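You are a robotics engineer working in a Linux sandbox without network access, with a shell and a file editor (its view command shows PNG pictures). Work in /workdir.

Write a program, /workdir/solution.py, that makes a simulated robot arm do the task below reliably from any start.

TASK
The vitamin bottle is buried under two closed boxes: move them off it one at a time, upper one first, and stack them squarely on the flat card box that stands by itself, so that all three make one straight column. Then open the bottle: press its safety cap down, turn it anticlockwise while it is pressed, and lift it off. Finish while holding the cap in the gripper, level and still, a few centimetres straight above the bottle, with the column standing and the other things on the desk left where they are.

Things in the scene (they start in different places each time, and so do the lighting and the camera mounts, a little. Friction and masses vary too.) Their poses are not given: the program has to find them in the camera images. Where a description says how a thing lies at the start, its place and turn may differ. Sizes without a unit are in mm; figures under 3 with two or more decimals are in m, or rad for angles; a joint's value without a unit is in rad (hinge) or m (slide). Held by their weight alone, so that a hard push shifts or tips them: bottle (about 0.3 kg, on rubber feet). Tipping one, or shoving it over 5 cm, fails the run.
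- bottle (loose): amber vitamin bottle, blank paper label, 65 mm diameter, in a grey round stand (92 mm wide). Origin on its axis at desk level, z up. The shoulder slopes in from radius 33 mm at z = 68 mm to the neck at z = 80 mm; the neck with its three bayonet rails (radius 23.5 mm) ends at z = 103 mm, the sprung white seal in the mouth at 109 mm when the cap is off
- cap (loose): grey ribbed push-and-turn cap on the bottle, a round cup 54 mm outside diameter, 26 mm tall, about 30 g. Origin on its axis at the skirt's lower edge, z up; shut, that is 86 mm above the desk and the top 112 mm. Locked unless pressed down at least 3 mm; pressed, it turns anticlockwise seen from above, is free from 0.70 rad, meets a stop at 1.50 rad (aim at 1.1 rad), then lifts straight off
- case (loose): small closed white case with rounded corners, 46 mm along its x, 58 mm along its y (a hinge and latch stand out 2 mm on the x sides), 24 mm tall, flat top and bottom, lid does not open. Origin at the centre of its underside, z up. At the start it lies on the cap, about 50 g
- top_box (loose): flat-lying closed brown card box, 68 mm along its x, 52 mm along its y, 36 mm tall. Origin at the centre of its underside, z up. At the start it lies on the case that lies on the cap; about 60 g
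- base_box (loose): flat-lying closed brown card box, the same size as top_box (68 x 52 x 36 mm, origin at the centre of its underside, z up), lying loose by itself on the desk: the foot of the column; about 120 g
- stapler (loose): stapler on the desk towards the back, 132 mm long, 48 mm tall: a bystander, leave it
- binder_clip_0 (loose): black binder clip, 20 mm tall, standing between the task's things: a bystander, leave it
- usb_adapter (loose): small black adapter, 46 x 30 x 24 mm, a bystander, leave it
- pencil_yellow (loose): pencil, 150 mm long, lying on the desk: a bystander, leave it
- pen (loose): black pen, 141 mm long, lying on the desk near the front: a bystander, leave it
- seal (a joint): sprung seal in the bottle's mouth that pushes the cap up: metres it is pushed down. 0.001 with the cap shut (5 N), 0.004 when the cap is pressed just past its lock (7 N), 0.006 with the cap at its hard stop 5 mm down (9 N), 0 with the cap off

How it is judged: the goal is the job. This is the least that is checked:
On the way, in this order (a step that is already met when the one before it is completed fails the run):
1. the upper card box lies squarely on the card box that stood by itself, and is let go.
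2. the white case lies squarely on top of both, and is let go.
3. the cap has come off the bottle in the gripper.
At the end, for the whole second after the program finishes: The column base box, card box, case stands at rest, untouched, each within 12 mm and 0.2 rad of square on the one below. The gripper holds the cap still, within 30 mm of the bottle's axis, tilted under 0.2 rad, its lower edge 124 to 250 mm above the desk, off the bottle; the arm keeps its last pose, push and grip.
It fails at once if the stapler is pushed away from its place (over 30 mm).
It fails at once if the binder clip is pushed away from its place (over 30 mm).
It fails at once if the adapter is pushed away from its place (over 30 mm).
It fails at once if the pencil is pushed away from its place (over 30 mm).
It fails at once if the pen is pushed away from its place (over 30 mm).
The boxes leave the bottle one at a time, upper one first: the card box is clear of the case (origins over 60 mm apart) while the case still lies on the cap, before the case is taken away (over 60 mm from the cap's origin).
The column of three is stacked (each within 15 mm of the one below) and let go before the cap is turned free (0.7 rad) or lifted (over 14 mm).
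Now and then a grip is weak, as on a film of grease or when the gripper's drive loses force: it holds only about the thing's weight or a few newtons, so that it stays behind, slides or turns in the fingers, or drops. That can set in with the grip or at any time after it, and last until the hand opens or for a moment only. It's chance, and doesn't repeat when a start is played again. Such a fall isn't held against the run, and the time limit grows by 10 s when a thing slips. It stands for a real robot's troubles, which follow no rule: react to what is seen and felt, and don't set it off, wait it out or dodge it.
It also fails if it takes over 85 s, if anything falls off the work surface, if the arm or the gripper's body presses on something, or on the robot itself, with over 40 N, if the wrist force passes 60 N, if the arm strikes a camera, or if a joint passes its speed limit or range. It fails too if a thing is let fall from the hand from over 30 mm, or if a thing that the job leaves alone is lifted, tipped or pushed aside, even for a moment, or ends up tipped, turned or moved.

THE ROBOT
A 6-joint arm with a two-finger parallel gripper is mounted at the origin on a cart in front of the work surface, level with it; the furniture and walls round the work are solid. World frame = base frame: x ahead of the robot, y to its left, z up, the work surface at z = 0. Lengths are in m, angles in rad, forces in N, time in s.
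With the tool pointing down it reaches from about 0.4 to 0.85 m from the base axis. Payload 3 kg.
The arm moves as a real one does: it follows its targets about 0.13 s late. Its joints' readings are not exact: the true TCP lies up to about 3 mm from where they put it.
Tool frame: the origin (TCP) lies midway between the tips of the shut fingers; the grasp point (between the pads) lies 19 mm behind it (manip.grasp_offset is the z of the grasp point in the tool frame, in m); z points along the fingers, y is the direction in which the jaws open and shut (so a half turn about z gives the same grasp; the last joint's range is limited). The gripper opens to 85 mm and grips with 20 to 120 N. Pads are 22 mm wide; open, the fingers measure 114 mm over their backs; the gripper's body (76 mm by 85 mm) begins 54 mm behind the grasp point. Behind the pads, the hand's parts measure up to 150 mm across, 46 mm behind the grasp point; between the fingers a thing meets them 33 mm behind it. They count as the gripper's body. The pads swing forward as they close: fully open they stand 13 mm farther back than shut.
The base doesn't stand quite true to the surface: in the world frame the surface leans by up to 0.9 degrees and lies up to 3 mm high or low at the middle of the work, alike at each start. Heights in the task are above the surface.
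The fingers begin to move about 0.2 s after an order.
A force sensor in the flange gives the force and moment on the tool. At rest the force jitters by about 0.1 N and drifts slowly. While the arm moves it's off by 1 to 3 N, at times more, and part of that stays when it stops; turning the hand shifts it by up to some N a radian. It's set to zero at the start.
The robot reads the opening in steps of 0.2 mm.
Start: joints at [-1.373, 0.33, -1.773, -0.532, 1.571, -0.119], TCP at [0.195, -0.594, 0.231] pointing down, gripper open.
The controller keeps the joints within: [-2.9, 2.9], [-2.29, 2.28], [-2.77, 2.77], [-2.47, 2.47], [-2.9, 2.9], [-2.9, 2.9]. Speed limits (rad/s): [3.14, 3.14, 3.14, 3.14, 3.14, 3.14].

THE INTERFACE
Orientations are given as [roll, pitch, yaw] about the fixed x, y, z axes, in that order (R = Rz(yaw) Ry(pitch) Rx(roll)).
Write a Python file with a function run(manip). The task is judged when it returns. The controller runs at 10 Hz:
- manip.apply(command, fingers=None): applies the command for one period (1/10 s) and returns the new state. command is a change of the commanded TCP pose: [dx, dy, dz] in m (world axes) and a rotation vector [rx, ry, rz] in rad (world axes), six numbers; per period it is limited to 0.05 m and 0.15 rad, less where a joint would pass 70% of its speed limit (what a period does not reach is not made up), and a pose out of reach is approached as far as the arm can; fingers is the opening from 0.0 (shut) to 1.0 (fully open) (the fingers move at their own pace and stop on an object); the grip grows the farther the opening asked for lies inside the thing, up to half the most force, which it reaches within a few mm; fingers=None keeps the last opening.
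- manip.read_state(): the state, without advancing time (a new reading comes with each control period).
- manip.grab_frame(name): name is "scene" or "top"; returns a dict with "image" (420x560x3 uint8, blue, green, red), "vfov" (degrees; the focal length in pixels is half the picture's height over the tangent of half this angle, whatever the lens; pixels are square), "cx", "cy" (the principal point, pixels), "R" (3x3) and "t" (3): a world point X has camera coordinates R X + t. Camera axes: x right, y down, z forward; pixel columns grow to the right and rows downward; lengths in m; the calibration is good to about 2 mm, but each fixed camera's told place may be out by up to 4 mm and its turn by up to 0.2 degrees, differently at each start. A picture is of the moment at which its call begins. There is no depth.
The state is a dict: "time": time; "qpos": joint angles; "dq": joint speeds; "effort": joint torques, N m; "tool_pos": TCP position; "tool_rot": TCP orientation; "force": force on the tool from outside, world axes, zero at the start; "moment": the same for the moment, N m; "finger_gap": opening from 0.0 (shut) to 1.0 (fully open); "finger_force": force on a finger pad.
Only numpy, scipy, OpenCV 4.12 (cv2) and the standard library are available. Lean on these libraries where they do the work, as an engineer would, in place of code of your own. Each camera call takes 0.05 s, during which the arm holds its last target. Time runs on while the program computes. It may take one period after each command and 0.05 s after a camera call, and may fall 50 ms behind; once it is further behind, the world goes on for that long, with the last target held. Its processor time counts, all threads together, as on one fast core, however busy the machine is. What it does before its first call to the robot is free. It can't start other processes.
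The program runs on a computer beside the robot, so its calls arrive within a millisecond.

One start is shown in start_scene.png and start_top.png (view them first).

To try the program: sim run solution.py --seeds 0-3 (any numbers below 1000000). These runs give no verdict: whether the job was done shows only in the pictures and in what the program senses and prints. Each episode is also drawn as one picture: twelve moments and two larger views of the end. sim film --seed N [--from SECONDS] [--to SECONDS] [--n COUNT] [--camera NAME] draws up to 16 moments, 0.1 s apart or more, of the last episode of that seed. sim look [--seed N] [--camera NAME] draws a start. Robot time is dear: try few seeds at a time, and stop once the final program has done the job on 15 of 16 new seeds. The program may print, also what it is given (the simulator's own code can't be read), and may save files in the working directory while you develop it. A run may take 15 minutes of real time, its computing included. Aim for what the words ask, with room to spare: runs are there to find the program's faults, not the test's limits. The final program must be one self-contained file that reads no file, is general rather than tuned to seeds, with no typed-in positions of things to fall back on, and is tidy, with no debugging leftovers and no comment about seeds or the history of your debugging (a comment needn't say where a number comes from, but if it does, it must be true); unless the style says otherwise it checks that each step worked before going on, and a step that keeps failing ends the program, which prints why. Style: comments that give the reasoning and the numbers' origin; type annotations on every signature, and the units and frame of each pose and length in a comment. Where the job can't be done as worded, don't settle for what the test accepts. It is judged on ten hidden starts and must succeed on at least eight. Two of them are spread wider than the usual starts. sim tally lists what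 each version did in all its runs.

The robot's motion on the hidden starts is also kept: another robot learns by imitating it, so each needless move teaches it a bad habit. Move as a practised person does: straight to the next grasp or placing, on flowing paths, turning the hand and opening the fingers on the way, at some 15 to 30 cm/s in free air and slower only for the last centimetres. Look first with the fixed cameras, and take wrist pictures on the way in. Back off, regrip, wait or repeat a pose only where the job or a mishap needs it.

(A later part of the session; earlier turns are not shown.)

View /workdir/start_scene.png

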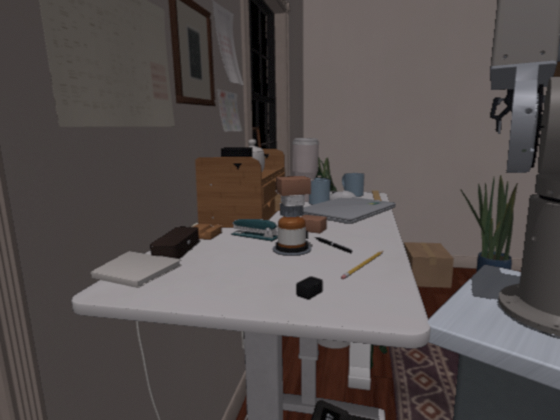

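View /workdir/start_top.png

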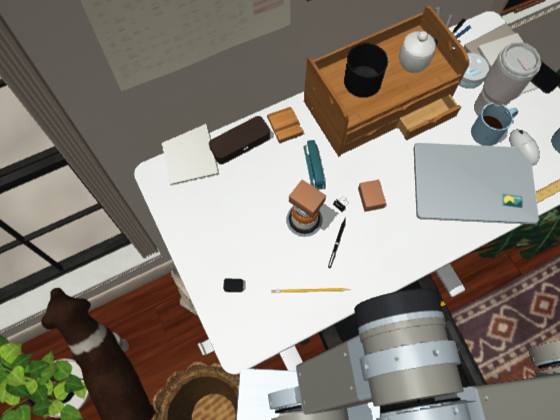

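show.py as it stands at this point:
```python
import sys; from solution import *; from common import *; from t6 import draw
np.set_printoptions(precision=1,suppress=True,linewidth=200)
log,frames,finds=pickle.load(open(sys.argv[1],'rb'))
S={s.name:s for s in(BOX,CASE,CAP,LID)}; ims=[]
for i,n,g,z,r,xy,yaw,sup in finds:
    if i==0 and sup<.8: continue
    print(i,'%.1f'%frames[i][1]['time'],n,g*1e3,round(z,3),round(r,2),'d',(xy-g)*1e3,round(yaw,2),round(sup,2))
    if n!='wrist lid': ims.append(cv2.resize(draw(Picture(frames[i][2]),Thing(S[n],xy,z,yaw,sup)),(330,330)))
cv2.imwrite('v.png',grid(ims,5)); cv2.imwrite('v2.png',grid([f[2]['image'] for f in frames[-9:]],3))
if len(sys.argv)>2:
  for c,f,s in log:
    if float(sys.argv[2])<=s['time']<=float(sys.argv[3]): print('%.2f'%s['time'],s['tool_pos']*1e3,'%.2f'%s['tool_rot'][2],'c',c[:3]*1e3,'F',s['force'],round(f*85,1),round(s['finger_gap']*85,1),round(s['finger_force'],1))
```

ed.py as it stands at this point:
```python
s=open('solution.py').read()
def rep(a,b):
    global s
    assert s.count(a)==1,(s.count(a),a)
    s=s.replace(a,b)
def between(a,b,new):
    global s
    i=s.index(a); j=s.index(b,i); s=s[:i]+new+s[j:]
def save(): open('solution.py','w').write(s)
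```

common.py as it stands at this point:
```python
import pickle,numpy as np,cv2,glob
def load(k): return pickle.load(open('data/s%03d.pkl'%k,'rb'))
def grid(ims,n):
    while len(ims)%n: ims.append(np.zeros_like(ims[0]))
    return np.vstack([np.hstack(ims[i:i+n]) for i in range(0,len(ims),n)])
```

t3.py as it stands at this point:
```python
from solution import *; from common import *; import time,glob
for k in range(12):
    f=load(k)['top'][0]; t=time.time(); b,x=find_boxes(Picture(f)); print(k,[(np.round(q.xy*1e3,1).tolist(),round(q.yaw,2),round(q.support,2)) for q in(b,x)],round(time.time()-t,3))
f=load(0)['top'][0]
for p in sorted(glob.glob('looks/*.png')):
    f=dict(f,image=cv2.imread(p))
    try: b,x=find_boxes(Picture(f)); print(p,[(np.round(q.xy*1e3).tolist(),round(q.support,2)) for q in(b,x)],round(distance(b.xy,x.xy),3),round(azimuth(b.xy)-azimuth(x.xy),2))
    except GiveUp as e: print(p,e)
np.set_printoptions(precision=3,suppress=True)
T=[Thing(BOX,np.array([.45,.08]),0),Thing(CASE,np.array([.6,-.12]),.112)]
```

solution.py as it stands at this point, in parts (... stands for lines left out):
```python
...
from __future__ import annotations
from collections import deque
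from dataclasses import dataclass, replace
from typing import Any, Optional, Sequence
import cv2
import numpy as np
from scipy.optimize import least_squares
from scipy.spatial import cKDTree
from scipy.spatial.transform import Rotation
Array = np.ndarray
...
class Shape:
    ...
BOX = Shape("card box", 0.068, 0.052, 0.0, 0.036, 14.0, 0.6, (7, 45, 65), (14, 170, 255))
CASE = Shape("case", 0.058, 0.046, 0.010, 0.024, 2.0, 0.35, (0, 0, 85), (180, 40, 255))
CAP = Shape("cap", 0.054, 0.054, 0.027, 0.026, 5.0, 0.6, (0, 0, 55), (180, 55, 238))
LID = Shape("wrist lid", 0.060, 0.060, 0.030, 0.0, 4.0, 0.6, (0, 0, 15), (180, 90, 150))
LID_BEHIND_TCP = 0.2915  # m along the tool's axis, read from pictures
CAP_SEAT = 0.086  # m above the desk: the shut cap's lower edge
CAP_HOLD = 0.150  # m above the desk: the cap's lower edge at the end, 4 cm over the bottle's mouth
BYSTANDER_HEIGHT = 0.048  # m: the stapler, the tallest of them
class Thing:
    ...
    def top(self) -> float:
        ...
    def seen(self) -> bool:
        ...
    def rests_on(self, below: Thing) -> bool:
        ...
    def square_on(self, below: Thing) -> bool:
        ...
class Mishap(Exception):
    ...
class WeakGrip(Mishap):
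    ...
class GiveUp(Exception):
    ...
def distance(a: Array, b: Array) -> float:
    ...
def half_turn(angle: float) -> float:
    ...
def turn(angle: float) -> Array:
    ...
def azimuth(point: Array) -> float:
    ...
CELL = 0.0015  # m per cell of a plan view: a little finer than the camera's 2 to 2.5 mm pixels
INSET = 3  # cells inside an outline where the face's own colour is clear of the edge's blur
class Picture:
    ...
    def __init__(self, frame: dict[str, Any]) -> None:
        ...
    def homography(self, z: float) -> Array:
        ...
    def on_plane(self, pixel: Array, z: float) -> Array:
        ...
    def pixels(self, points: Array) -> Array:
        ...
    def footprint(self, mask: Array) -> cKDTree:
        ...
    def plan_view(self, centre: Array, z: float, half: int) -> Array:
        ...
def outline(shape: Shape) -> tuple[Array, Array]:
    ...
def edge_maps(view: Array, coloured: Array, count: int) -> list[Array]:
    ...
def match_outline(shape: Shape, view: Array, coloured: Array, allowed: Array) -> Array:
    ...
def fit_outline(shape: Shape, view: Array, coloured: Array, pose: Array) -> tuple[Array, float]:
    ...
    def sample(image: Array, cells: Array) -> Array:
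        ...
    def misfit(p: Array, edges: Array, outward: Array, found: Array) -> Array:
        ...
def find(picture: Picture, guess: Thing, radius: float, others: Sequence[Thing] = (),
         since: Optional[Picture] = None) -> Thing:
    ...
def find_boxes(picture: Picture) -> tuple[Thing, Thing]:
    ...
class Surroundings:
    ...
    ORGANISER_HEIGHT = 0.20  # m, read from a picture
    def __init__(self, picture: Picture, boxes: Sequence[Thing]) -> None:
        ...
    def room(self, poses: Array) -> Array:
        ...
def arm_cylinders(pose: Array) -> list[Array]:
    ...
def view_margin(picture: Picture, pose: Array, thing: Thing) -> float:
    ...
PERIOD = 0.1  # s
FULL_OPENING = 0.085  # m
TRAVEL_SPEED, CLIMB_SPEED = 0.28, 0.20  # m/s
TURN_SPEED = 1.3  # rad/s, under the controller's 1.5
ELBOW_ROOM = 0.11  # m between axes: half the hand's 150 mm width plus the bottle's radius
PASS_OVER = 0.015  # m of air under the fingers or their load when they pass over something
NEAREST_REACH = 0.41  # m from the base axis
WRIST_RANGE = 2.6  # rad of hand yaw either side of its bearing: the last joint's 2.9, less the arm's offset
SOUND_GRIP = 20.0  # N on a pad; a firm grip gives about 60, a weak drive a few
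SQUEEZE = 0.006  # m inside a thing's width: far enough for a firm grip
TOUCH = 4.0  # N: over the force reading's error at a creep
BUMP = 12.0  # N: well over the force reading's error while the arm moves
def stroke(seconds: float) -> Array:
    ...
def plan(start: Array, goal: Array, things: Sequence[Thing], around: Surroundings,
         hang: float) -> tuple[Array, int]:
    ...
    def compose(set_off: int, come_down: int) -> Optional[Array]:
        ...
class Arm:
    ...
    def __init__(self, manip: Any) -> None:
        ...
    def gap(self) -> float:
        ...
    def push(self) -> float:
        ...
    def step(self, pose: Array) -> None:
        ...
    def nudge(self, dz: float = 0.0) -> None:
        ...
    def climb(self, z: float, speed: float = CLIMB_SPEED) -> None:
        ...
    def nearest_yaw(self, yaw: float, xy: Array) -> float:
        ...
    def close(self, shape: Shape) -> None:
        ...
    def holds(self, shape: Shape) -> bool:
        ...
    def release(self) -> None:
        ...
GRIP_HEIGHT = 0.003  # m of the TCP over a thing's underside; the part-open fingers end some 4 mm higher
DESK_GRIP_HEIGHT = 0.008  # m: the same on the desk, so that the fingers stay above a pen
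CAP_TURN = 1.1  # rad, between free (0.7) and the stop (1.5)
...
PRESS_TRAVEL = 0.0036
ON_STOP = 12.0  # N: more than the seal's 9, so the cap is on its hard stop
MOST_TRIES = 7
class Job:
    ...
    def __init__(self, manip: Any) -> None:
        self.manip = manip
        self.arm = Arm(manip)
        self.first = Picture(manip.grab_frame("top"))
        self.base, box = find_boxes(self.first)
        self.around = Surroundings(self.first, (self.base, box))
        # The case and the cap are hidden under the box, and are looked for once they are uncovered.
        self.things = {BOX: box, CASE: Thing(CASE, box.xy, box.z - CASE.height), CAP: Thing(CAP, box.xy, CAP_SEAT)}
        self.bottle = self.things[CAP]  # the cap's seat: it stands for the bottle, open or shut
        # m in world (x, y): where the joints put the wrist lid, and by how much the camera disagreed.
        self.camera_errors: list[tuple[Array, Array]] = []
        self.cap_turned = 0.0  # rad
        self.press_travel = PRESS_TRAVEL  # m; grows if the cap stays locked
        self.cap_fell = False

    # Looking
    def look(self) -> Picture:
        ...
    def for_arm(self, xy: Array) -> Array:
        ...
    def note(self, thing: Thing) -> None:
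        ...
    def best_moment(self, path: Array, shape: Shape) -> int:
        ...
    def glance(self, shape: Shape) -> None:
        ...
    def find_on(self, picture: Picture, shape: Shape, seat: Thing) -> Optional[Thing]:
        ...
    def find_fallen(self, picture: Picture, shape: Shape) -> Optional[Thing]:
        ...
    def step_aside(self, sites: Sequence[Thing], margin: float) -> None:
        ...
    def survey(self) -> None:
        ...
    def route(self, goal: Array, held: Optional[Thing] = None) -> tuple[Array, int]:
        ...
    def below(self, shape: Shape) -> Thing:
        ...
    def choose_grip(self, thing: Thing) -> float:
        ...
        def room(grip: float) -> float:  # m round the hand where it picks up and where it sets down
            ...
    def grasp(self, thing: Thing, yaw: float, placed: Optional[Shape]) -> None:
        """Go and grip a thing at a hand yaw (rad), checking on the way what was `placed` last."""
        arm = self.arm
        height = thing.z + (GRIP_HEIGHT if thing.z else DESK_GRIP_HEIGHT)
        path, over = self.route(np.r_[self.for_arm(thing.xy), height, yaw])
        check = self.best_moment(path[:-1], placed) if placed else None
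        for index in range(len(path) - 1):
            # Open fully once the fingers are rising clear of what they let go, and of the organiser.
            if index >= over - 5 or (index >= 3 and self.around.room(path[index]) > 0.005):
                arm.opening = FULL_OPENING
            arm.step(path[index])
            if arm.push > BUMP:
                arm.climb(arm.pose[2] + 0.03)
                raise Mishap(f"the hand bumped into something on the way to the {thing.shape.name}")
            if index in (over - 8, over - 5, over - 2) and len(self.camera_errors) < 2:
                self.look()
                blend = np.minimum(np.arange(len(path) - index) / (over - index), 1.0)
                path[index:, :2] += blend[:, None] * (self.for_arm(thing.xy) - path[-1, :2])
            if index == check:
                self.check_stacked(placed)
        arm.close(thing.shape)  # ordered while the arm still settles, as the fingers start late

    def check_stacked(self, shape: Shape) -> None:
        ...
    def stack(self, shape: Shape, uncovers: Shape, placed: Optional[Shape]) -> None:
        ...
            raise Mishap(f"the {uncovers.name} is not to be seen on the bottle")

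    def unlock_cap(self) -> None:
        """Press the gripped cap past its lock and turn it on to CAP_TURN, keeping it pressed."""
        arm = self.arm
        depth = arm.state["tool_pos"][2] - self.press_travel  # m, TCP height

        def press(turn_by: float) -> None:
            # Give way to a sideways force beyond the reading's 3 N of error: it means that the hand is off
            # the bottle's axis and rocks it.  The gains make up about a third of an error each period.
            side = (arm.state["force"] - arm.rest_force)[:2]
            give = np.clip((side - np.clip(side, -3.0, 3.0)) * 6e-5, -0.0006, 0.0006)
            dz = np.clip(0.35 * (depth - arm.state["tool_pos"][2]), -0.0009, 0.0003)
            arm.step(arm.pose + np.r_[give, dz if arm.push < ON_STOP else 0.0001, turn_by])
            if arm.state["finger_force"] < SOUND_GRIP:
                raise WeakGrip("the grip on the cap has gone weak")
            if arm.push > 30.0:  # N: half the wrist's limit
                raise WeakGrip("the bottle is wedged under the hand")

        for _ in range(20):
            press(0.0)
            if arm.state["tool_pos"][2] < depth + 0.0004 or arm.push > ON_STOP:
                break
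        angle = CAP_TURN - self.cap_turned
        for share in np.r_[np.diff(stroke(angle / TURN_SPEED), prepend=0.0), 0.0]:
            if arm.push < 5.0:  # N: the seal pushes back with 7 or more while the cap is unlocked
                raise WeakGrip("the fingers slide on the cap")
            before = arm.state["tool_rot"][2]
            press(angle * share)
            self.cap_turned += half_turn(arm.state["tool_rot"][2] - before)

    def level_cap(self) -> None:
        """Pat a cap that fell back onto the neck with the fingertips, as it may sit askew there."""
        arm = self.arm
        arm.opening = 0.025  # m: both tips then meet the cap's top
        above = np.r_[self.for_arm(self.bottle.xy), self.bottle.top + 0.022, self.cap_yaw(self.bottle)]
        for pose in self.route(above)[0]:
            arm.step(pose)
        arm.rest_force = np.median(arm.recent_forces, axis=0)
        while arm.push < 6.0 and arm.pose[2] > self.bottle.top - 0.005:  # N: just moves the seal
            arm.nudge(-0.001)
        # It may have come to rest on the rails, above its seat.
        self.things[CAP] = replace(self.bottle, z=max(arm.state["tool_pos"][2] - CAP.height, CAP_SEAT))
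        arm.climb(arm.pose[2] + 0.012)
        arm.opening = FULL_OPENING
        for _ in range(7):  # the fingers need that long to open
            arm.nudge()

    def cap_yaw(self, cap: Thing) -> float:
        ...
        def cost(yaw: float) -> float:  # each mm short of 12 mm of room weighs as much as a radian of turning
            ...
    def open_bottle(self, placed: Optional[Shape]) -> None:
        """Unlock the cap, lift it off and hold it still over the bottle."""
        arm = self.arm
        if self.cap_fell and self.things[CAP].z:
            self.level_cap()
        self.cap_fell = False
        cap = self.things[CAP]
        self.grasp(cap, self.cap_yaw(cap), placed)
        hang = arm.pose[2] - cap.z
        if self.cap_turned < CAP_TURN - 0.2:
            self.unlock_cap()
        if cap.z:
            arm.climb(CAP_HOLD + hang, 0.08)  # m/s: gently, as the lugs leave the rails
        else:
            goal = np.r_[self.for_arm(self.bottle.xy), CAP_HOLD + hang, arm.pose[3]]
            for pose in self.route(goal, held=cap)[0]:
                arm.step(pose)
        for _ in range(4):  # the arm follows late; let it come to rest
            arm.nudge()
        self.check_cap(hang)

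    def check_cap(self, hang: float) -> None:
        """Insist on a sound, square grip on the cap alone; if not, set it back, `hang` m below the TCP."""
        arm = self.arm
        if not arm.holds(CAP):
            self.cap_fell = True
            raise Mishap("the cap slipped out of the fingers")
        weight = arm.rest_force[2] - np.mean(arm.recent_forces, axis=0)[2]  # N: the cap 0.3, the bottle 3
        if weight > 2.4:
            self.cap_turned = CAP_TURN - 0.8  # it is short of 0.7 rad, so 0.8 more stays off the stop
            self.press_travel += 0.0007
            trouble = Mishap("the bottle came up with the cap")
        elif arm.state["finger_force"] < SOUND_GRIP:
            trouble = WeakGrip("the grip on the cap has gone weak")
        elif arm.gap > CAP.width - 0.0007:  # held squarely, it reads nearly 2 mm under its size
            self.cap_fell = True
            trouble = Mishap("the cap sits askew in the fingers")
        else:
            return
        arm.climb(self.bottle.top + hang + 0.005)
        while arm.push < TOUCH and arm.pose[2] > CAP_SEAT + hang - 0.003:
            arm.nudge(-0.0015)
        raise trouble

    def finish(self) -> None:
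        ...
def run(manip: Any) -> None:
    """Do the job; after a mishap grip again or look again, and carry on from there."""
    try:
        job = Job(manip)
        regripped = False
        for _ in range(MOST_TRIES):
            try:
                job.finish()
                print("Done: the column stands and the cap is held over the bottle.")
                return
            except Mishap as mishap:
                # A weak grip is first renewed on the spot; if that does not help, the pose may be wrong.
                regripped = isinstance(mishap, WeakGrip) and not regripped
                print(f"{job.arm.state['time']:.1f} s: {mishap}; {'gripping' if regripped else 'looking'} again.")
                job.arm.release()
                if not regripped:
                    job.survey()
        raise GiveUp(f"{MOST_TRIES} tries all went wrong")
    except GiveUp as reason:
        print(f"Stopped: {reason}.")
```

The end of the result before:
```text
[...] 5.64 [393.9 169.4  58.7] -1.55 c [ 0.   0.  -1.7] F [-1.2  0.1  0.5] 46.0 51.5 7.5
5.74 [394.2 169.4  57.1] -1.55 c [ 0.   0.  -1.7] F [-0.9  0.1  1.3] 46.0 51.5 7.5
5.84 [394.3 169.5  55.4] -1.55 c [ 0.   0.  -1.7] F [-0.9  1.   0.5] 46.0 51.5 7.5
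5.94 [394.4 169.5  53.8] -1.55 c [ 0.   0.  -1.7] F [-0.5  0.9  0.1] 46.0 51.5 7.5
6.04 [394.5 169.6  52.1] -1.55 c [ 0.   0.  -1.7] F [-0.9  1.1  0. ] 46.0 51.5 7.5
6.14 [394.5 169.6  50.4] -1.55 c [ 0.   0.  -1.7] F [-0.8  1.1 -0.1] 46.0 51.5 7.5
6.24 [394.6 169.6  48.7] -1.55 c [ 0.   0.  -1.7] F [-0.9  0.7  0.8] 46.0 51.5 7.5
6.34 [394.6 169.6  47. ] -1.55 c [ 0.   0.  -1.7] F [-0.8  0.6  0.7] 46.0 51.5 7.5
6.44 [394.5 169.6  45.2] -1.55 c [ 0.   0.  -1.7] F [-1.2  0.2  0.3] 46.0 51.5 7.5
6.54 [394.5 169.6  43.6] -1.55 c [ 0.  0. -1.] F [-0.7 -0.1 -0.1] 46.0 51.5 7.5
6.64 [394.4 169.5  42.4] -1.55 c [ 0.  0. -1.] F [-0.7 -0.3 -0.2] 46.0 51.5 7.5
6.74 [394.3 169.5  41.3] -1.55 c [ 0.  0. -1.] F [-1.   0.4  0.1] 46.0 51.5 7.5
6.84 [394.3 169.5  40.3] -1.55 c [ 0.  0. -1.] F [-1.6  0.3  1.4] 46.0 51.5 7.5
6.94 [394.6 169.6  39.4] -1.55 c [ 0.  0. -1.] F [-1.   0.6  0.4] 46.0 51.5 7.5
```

```bash
cd /workdir; sim run dev.py --seeds 25 | grep -v '^1 run'; python3 show.py logs/h0_55172.pkl 5.2 6.3 | grep 'F \[' | cut -c1-110; sed -n '1,125p' solution.py; awk 'length>120{print FILENAME": "FNR}' solution.py
```

```text
seed 25: ran (7.35 s, 0.1 s of it while the program computed)
  peaks (forces smoothed over 0.04 s; joint_speed as a share of its limit): {'wrist_N': 37.68, 'joint_speed': 0.4}
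  printed:
    Stopped: test over.
    logs/h0_55172.pkl
seed 25 drawn, picture: /workdir/pics/film_37_25.png
5.25 [391.8 165.7  47.4] -1.56 c [-0.1  0.7 -2.2] F [-1.3  0.9  0.5] 46.0 51.1 66.5
5.35 [392.7 168.5  44.6] -1.55 c [ 0.   0.  -1.7] F [ 0.2  0.3 -0.7] 46.0 51.1 66.5
5.45 [393.4 169.2  42.6] -1.55 c [ 0.   0.  -1.7] F [-0.2  0.7 -0.7] 46.0 51.1 66.5
5.55 [393.9 169.4  40.7] -1.55 c [ 0.   0.  -1.7] F [-0.4  0.4 -0.1] 46.0 51.1 66.5
5.65 [394.2 169.4  39. ] -1.55 c [ 0.   0.  -1.7] F [-5.1 -1.9 17.2] 46.0 51.1 68.4
5.75 [395.7 169.8  39. ] -1.55 c [0. 0. 0.] F [-7.7 -1.7 34.5] 67.1 51.1 70.4
5.85 [396.2 169.9  39. ] -1.55 c [0. 0. 0.] F [-9.4 -0.9 39.2] 67.1 51.1 71.0
5.95 [395.6 169.8  38. ] -1.55 c [0. 0. 0.] F [-0.8  0.8  0.5] 67.1 63.9 0.0
"""Stack the card box and the case on the base box, then open the push-and-turn bottle.

Units are m, rad, N and s.  Positions are in the world frame (x ahead, y left, z up).  A hand pose is
[x, y, z, yaw] of the TCP with the tool pointing down; the jaws move at right angles to that yaw.

Everything is found in the top camera, by fitting the outline of each thing's flat top face.  The arm
hides the place where it works, so the pile is looked at while the hand is at the column, and the column
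while the hand is over the pile.  The round lid on the wrist shows how far the camera is out.
"""
from __future__ import annotations

from collections import deque
from dataclasses import dataclass, replace
from typing import Any, Optional, Sequence

import cv2
import numpy as np
from scipy.optimize import least_squares
from scipy.spatial import cKDTree
from scipy.spatial.transform import Rotation

Array = np.ndarray
cv2.setNumThreads(1)  # all threads' time counts, so more of them gain nothing


# ------------------------------------------------------------------------------------------- the things

@dataclass(frozen=True)
class Shape:
    """An upright prism whose top face is a rounded rectangle (or a disc), sizes in m."""
    name: str
    length: float
    width: float
    corner: float  # corner radius
    height: float
    contrast: float  # grey levels by which its rim stands out at least
    seen: float  # least share of its outline that a true sighting shows
    hsv_low: tuple[int, int, int]  # the top face's colour (OpenCV HSV), wide enough for light and shade
    hsv_high: tuple[int, int, int]


# Sizes are the task's; the case's corner radius, the wrist lid and the colours were read from pictures.
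# The case's far edges can vanish against the white desk, so its near ones must be enough.
BOX = Shape("card box", 0.068, 0.052, 0.0, 0.036, 14.0, 0.6, (7, 45, 65), (14, 170, 255))
CASE = Shape("case", 0.058, 0.046, 0.010, 0.024, 2.0, 0.35, (0, 0, 85), (180, 40, 255))
CAP = Shape("cap", 0.054, 0.054, 0.027, 0.026, 5.0, 0.6, (0, 0, 55), (180, 55, 238))
LID = Shape("wrist lid", 0.060, 0.060, 0.030, 0.0, 4.0, 0.6, (0, 0, 15), (180, 90, 150))
LID_BEHIND_TCP = 0.2915  # m along the tool's axis, read from pictures
CAP_SEAT = 0.086  # m above the desk: the shut cap's lower edge
CAP_HOLD = 0.150  # m above the desk: the cap's lower edge at the end, 4 cm over the bottle's mouth
BYSTANDER_HEIGHT = 0.048  # m: the stapler, the tallest of them


@dataclass(frozen=True)
class Thing:
    """Where a thing is, in the world frame as the top camera tells it."""
    shape: Shape
    xy: Array  # m, its centre
    z: float  # m above the desk, its underside
    yaw: float = 0.0  # rad, its long side; a half turn gives the same
    support: float = 0.0  # share of its outline that was seen; 0 while it is only expected there

    @property
    def top(self) -> float:
        """Height of the top face above the desk, m."""
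        return self.z + self.shape.height

    @property
    def seen(self) -> bool:
        """Whether a picture showed it there."""
        return self.support >= self.shape.seen

    def rests_on(self, below: Thing) -> bool:
        """Whether it is at the other's top, its centre within 30 mm (about half a box) of the other's."""
        return abs(self.z - below.top) < 0.001 and distance(self.xy, below.xy) < 0.030

    def square_on(self, below: Thing) -> bool:
        """Whether it lies long side on long side, within two thirds of the 12 mm and 0.2 rad allowed."""
        return (self.rests_on(below) and distance(self.xy, below.xy) < 0.008
                and abs(half_turn(self.yaw - below.yaw)) < 0.13)


class Mishap(Exception):
    """A step did not work; a fresh look and another try may mend it."""


class WeakGrip(Mishap):
    """The fingers did not hold, but the thing is still where it was."""


class GiveUp(Exception):
    """The job cannot be finished."""


def distance(a: Array, b: Array) -> float:
    """Level distance between two points or poses, m."""
    return float(np.hypot(*(a[:2] - b[:2])))


def half_turn(angle: float) -> float:
    """The smallest angle (rad) that differs from this one by whole half turns."""
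    return (angle + np.pi / 2) % np.pi - np.pi / 2


def turn(angle: float) -> Array:
    """Matrix of an anticlockwise turn (rad) in the plane."""
    return np.array([[np.cos(angle), -np.sin(angle)], [np.sin(angle), np.cos(angle)]])


def azimuth(point: Array) -> float:
    """Bearing of a world point from the robot's base axis, rad."""
    return float(np.arctan2(point[1], point[0]))


# ----------------------------------------------------------------------------------------------- seeing

CELL = 0.0015  # m per cell of a plan view: a little finer than the camera's 2 to 2.5 mm pixels
INSET = 3  # cells inside an outline where the face's own colour is clear of the edge's blur


class Picture:
    """One camera frame with its geometry."""

    def __init__(self, frame: dict[str, Any]) -> None:
        self.image = frame["image"]
```

```bash
cd /workdir; python3 - <<'E'
from ed import *
import ed
ed.s=ed.s.replace("WeakGrip","BadGrip")
rep("The fingers did not hold, but the thing is still where it was.","The grip is weak or binds, but the thing is still where it was.")
rep("# A weak grip is first renewed","# A bad grip is first renewed")
rep("# least share of its outline that a true sighting shows","# least support that a true sighting has")
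rep("# share of its outline that was seen; 0 while it is only expected there","# 0..1: how well its outline and colour were seen; 0 while only expected there")
rep("        self.cap_fell = False\n\n    # Looking","        self.cap_fell = False  # whether it may sit askew on the neck\n\n    # Looking")
rep("def press(turn_by: float) -> None:\n","def press(turn_by: float) -> None:  # one period, turning by so many rad\n")
rep("    while the hand is over the pile" if False else "while the hand is over the pile.","while the hand is on its way back.")
rep("            if index in (over - 8,","            # The first approach doubles as the camera's calibration, and is steered by it as it goes.\n            if index in (over - 8,")
rep("                arm.climb(arm.pose[2] + 0.03)\n","                arm.climb(arm.pose[2] + 0.03)  # m: back off\n")
rep("        for _ in range(20):\n            press","        for _ in range(20):  # it takes about 7 periods to come within 0.4 mm\n            press")
rep("        arm.climb(self.bottle.top + hang + 0.005)\n","        arm.climb(self.bottle.top + hang + 0.005)  # m: just over the neck; then by feel, at 15 mm/s\n")
rep("        above = np.r_[self.for_arm(self.bottle.xy), self.bottle.top + 0.022, self.cap_yaw(self.bottle)]\n","        # A cap perched on the rails stands up to 17 mm high, so the pat starts 22 mm over the shut cap.\n        above = np.r_[self.for_arm(self.bottle.xy), self.bottle.top + 0.022, self.cap_yaw(self.bottle)]\n")
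rep("        if self.cap_turned < CAP_TURN - 0.2:\n","        if self.cap_turned < CAP_TURN - 0.2:  # from 0.9 rad it is safely free\n")
save()
E
cat > reg.py <<'E'
from solution import *; from common import *
S={s.name:s for s in(BOX,CASE,CAP,LID)}; lo={}
for p in sorted(glob.glob('logs/*')):
    log,frames,finds=pickle.load(open(p,'rb')); b,x=find_boxes(Picture(frames[0][2])); lo.setdefault('first',[]).append(min(b.support,x.support))
    for i,n,g,z,r,xy,yaw,sup in finds:
        if i and r<.035:
            t=find(Picture(frames[i][2]),Thing(S[n],g,z),r)
            if sup>=S[n].seen:
                lo.setdefault(n,[]).append(t.support)
                if distance(t.xy,xy)>.002 and n!='wrist lid': print(p,n,z,round(sup,2),round(t.support,2),(t.xy-xy).round(4))
            elif t.seen: print('new',p,n,z,round(sup,2),round(t.support,2))
print({k:np.sort(v)[:4].round(2).tolist() for k,v in lo.items()})
E
python3 reg.py; python3 t3.py | awk '{print $5,$9,$4,$7}' | grep -o '[01]\.[0-9]*)' | tr -d ')' | sort | head -5 | tr '\n' ' '; python3 t3.py | grep -c seen; awk 'length>120{print FNR}' solution.py; sim run solution.py --seeds 1000-1007
```

```text
new logs/c_52758.pkl cap 0.086 0.0 0.89
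new logs/c_52758.pkl cap 0.086 0.0 0.88
new logs/c_52758.pkl cap 0.086 0.0 0.88
{'first': [0.84, 0.84, 0.89, 0.96], 'wrist lid': [0.68, 0.68, 0.7, 0.7], 'case': [0.41, 0.54, 0.54, 0.55], 'card box': [0.77, 0.77, 0.79, 0.82], 'cap': [0.7, 0.75, 0.79, 0.86]}
0.64 0.75 0.77 0.79 0.8 0
seed 1000: ran (19.81 s, 0.06 s of it while the program computed)
  peaks (forces smoothed over 0.04 s; joint_speed as a share of its limit): {'wrist_N': 20.57, 'joint_speed': 0.47}
  printed:
    Done: the column stands and the cap is held over the bottle.
seed 1001: ran (21.04 s, 0.09 s of it while the program computed)
  peaks (forces smoothed over 0.04 s; joint_speed as a share of its limit): {'wrist_N': 14.5, 'joint_speed': 0.39}
  printed:
    Done: the column stands and the cap is held over the bottle.
seed 1002: ran (22.85 s)
  peaks (forces smoothed over 0.04 s; joint_speed as a share of its limit): {'wrist_N': 11.01, 'joint_speed': 0.39}
  printed:
    Done: the column stands and the cap is held over the bottle.
seed 1003: ran (22.35 s)
  peaks (forces smoothed over 0.04 s; joint_speed as a share of its limit): {'wrist_N': 9.99, 'joint_speed': 0.39}
  printed:
    Done: the column stands and the cap is held over the bottle.
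seed 1004: ran (22.05 s)
  peaks (forces smoothed over 0.04 s; joint_speed as a share of its limit): {'wrist_N': 13.81, 'joint_speed': 0.39}
  printed:
    Done: the column stands and the cap is held over the bottle.
seed 1005: ran (25.99 s, 0.09 s of it while the program computed)
  peaks (forces smoothed over 0.04 s; joint_speed as a share of its limit): {'wrist_N': 8.02, 'joint_speed': 0.39}
  printed:
    15.9 s: the grip on the cap has gone weak; gripping again.
    16.9 s: the grip on the cap has gone weak; looking again.
    Done: the column stands and the cap is held over the bottle.
seed 1006: ran (20.64 s, 0.09 s of it while the program computed)
  peaks (forces smoothed over 0.04 s; joint_speed as a share of its limit): {'wrist_N': 11.13, 'joint_speed': 0.5}
  printed:
    Done: the column stands and the cap is held over the bottle.
seed 1007: ran (29.4 s)
  peaks (forces smoothed over 0.04 s; joint_speed as a share of its limit): {'wrist_N': 9.46, 'joint_speed': 0.39}
  printed:
    5.5 s: the card box slipped out of the fingers; looking again.
    Done: the column stands and the cap is held over the bottle.
seed 1000 drawn, picture: /workdir/pics/film_45_1000.png
seed 1001 drawn, picture: /workdir/pics/film_45_1001.png
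seed 1002 drawn, picture: /workdir/pics/film_45_1002.png
seed 1003 drawn, picture: /workdir/pics/film_45_1003.png
seed 1004 drawn, picture: /workdir/pics/film_45_1004.png
seed 1005 drawn, picture: /workdir/pics/film_45_1005.png
seed 1006 drawn, picture: /workdir/pics/film_45_1006.png
seed 1007 drawn, picture: /workdir/pics/film_45_1007.png
8 run
```

```bash
cd /workdir; cat > fin.py <<'E'
import sys; from common import *
ims=[]
for p in sys.argv[1:]:
    im=cv2.imread(p); a=cv2.resize(im[675+90:675+330,600+170:600+430],None,fx=1.6,fy=1.6,interpolation=cv2.INTER_CUBIC); b=cv2.resize(im[675+100:675+340,180:440],None,fx=1.6,fy=1.6,interpolation=cv2.INTER_CUBIC)
    c=np.hstack([cv2.convertScaleAbs(a,alpha=1.25),b]); cv2.putText(c,p[-8:-4],(3,18),0,.7,(0,255,0),2); ims.append(c)
cv2.imwrite('v.png',grid(ims,2))
E
python3 fin.py pics/film_45_100*.png; sim film --seed 1007 --from 4.2 --to 6.4 --n 12; sim tally | tail -4
```

View /workdir/v.png

View /workdir/pics/film_45_1007.png

```text
picture: /workdir/pics/part_2_1007.png
version 14, dev.py: 2 runs, on seeds 119,123; peak wrist force 18 N, highest fall 0 mm, largest shift of a thing to be left alone 0 mm
version 15, dev.py: 2 runs, on seeds 25,110; peak wrist force 63 N, highest fall 0 mm, largest shift of a thing to be left alone 0 mm
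version 16, dev.py: 2 runs, on seeds 25; peak wrist force 38 N, highest fall 0 mm, largest shift of a thing to be left alone 0 mm
version 17, solution.py as it stands: 8 runs, on seeds 1000-1007; peak wrist force 21 N, highest fall 0 mm, largest shift of a thing to be left alone 0 mm
```

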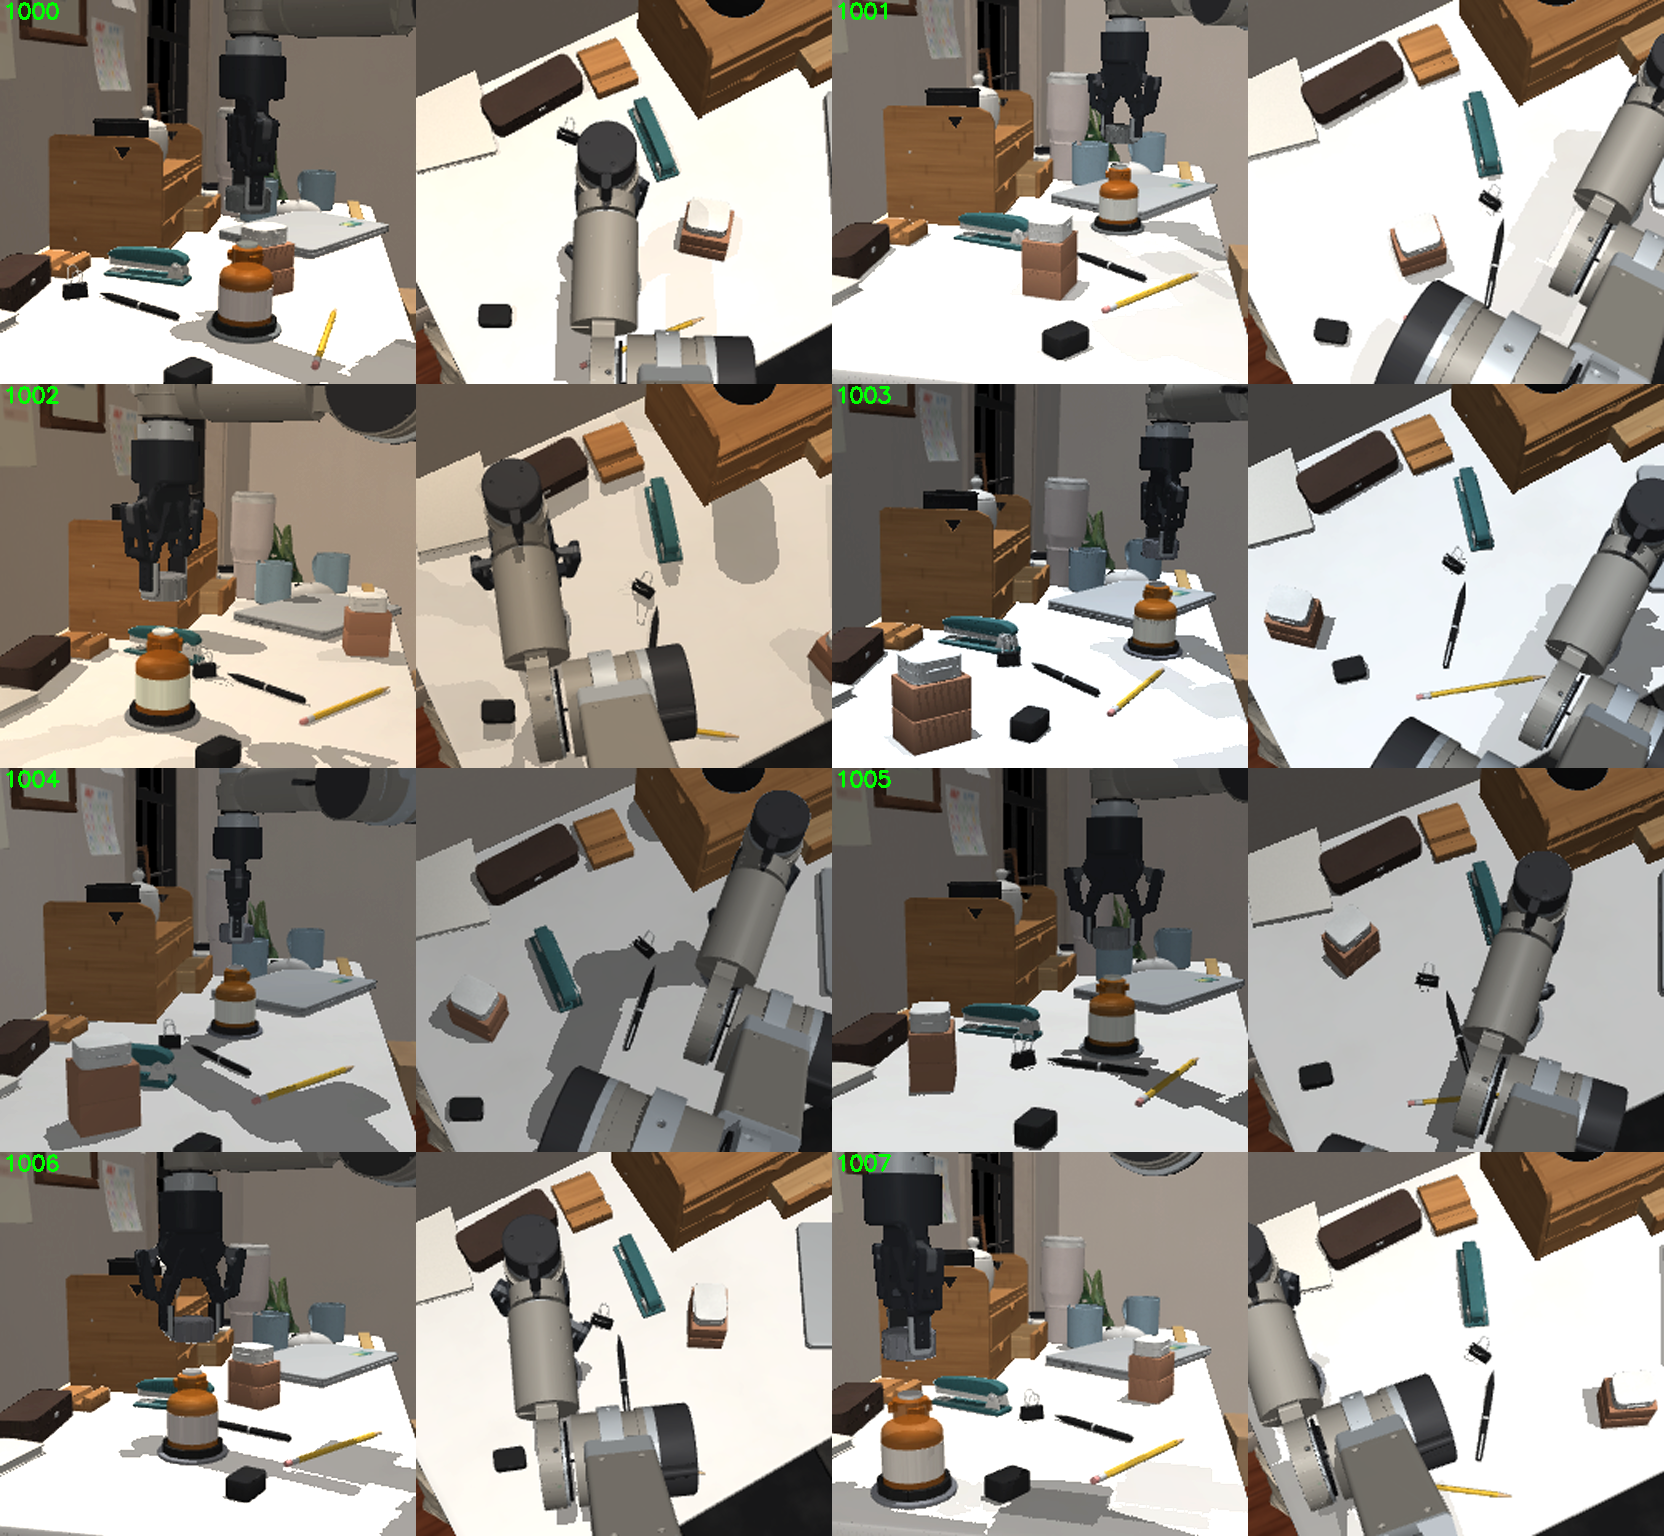

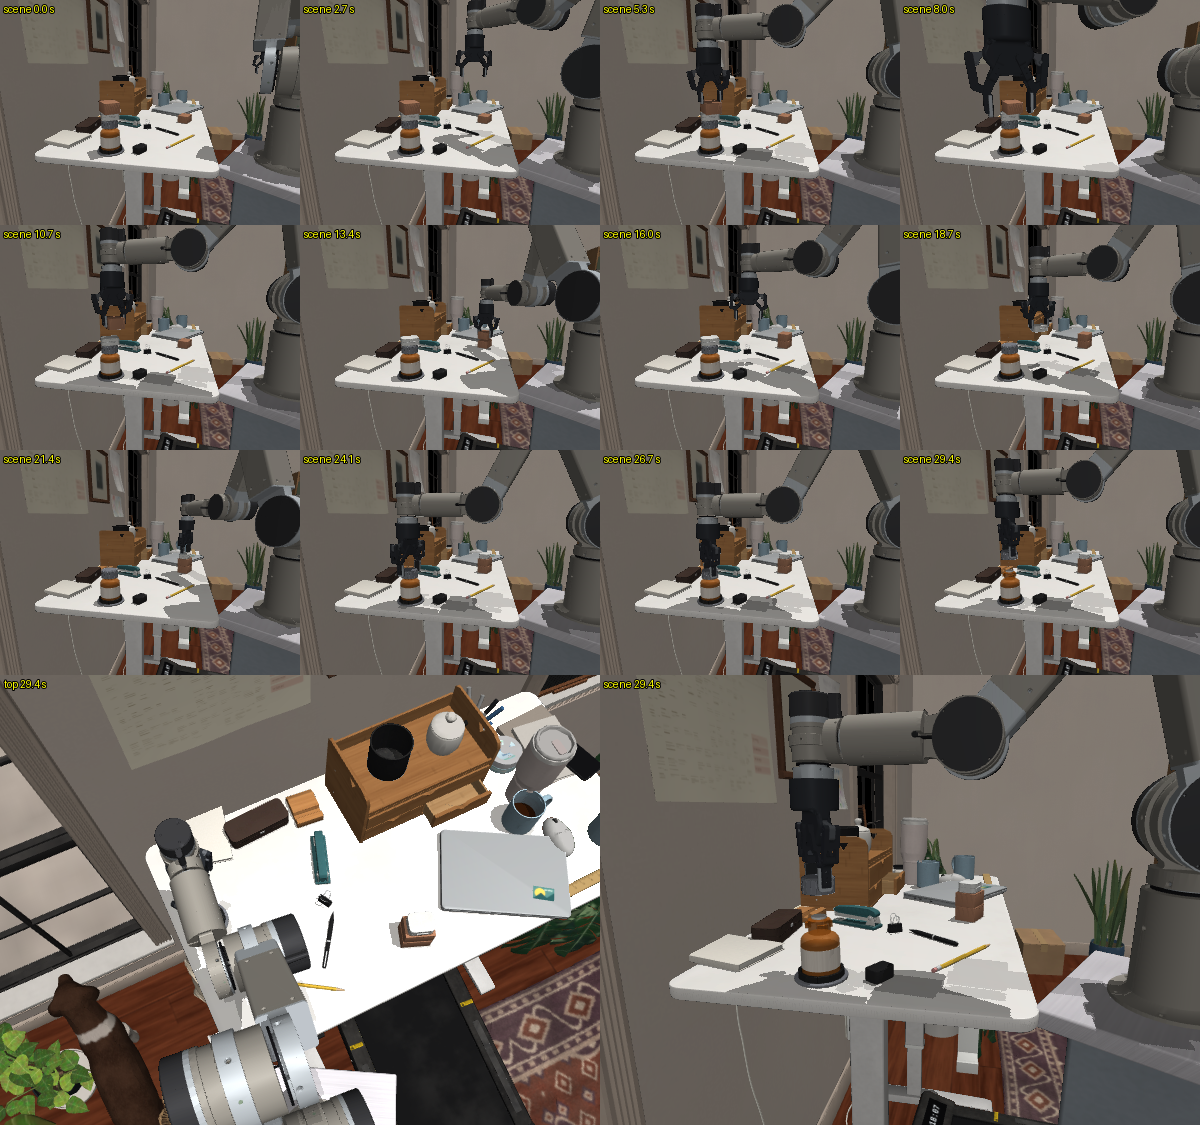

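```bash
cd /workdir; sim run solution.py --seeds 2000-2007 | grep -v drawn; python3 fin.py $(ls pics/film_*_200?.png); sim tally | tail -1
```

View /workdir/v.png

```text
seed 2000: ran (27.42 s, 0.12 s of it while the program computed)
  peaks (forces smoothed over 0.04 s; joint_speed as a share of its limit): {'wrist_N': 11.07, 'joint_speed': 0.39}
  printed:
    11.4 s: the case slipped out of the fingers; looking again.
    Done: the column stands and the cap is held over the bottle.
seed 2001: ran (27.95 s, 0.05 s of it while the program computed)
  peaks (forces smoothed over 0.04 s; joint_speed as a share of its limit): {'wrist_N': 27.2, 'joint_speed': 0.56}
  printed:
    5.3 s: the card box slipped out of the fingers; looking again.
    Done: the column stands and the cap is held over the bottle.
seed 2002: ran (27.8 s)
  peaks (forces smoothed over 0.04 s; joint_speed as a share of its limit): {'wrist_N': 8.9, 'joint_speed': 0.48}
  printed:
    5.2 s: the card box slipped out of the fingers; looking again.
    Done: the column stands and the cap is held over the bottle.
seed 2003: ran (20.35 s)
  peaks (forces smoothed over 0.04 s; joint_speed as a share of its limit): {'wrist_N': 16.64, 'joint_speed': 0.39}
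  printed:
    Done: the column stands and the cap is held over the bottle.
seed 2004: ran (19.82 s, 0.07 s of it while the program computed)
  peaks (forces smoothed over 0.04 s; joint_speed as a share of its limit): {'wrist_N': 14.67, 'joint_speed': 0.4}
  printed:
    Done: the column stands and the cap is held over the bottle.
seed 2005: ran (24.65 s)
  peaks (forces smoothed over 0.04 s; joint_speed as a share of its limit): {'wrist_N': 14.48, 'joint_speed': 0.39}
  printed:
    18.6 s: the grip on the cap has gone weak; gripping again.
    Done: the column stands and the cap is held over the bottle.
seed 2006: ran (22.35 s)
  peaks (forces smoothed over 0.04 s; joint_speed as a share of its limit): {'wrist_N': 10.79, 'joint_speed': 0.45}
  printed:
    Done: the column stands and the cap is held over the bottle.
seed 2007: ran (27.9 s)
  peaks (forces smoothed over 0.04 s; joint_speed as a share of its limit): {'wrist_N': 13.17, 'joint_speed': 0.39}
  printed:
    5.0 s: the card box slipped out of the fingers; looking again.
    21.8 s: the grip on the cap has gone weak; gripping again.
    Done: the column stands and the cap is held over the bottle.
8 run
version 17, solution.py as it stands: 16 runs, on seeds 1000-1007,2000-2007; peak wrist force 27 N, highest fall 0 mm, largest shift of a thing to be left alone 0 mm
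```

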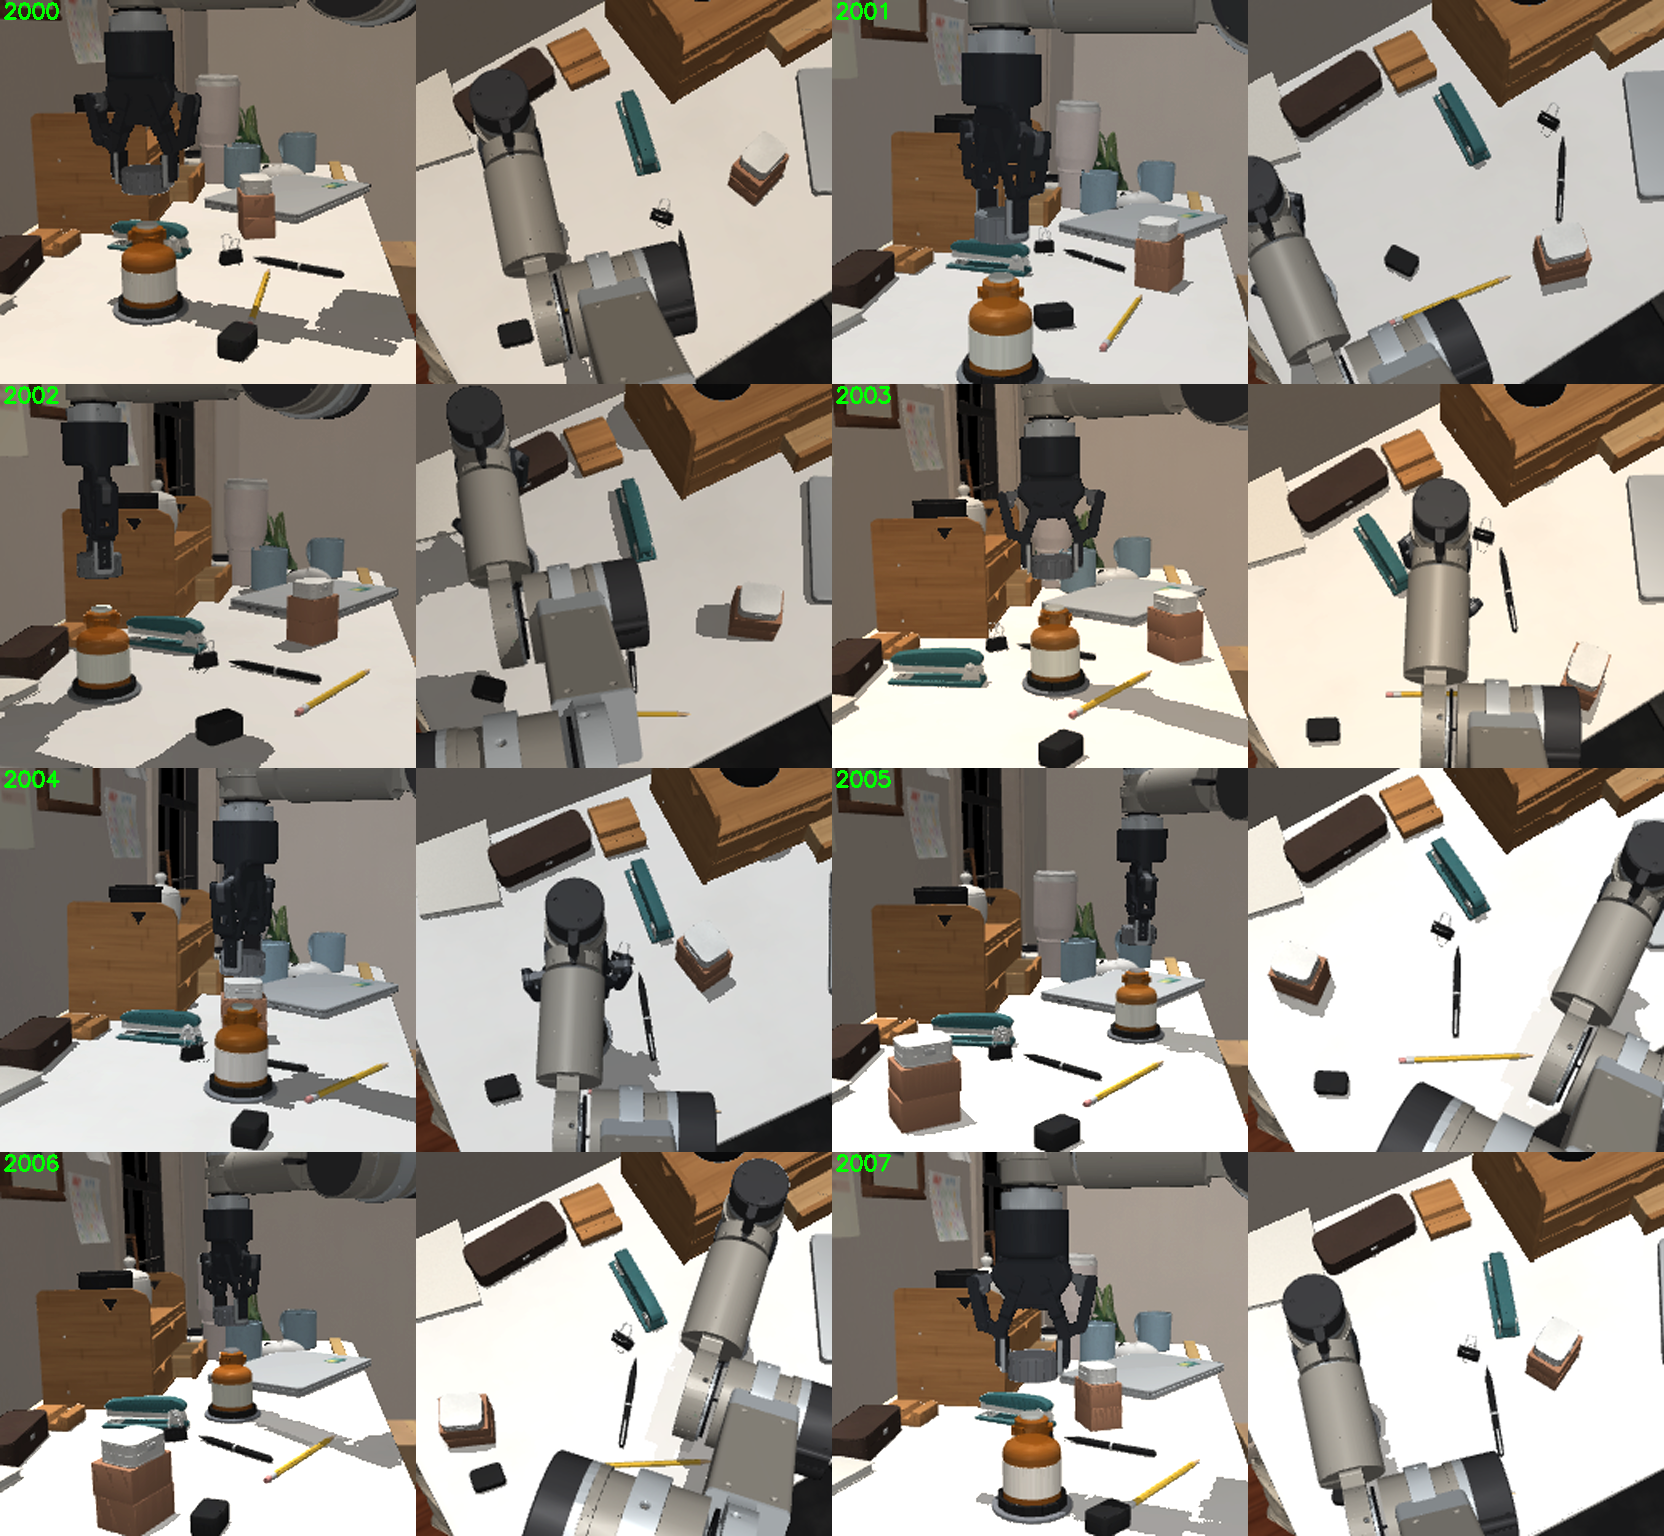

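```bash
cd /workdir; sim film --seed 2001 --from 4.3 --to 10.9 --n 12; python3 - <<'E'
import ast,re
src=open('solution.py').read(); t=ast.parse(src)
print('unannotated:',[f.name for f in ast.walk(t) if isinstance(f,ast.FunctionDef) and (f.returns is None or any(a.annotation is None and a.arg!='self' for a in f.args.args))])
names=set(re.findall(r'^(?:def |class )?([A-Za-z_]\w+)(?= =|\(|:)',src,re.M))|set(re.findall(r'def (\w+)',src))
print('unused:',[n for n in names if len(re.findall(r'\b'+n+r'\b',src))<2], 'lines',src.count('\n'), re.findall(r'(?i)seed|debug|pickle|open\(',src))
E
mkdir -p dev && mv *.pkl t*.py z*.py vis*.py exp* fk*.py disc.py rec.py probe.py dev.py ed.py harness.py inj.py i.txt *.sh show.py st.py ends.py fin.py reg.py common.py v*.png data logs looks dev/ 2>/dev/null; ls; sim tally | tail -1
```

View /workdir/pics/part_3_2001.png

```text
picture: /workdir/pics/part_3_2001.png
unannotated: []
unused: ['run'] lines 867 []
dev
pics
solution.py
start_scene.png
start_top.png
version 17, solution.py as it stands: 16 runs, on seeds 1000-1007,2000-2007; peak wrist force 27 N, highest fall 0 mm, largest shift of a thing to be left alone 0 mm
```

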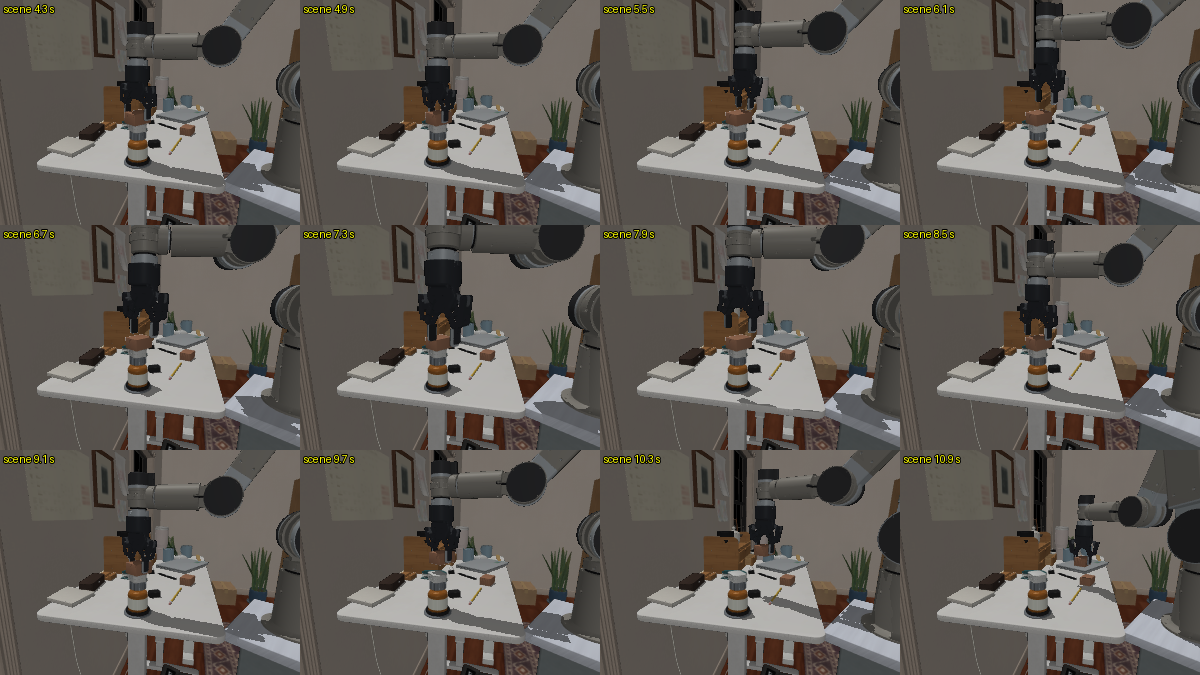

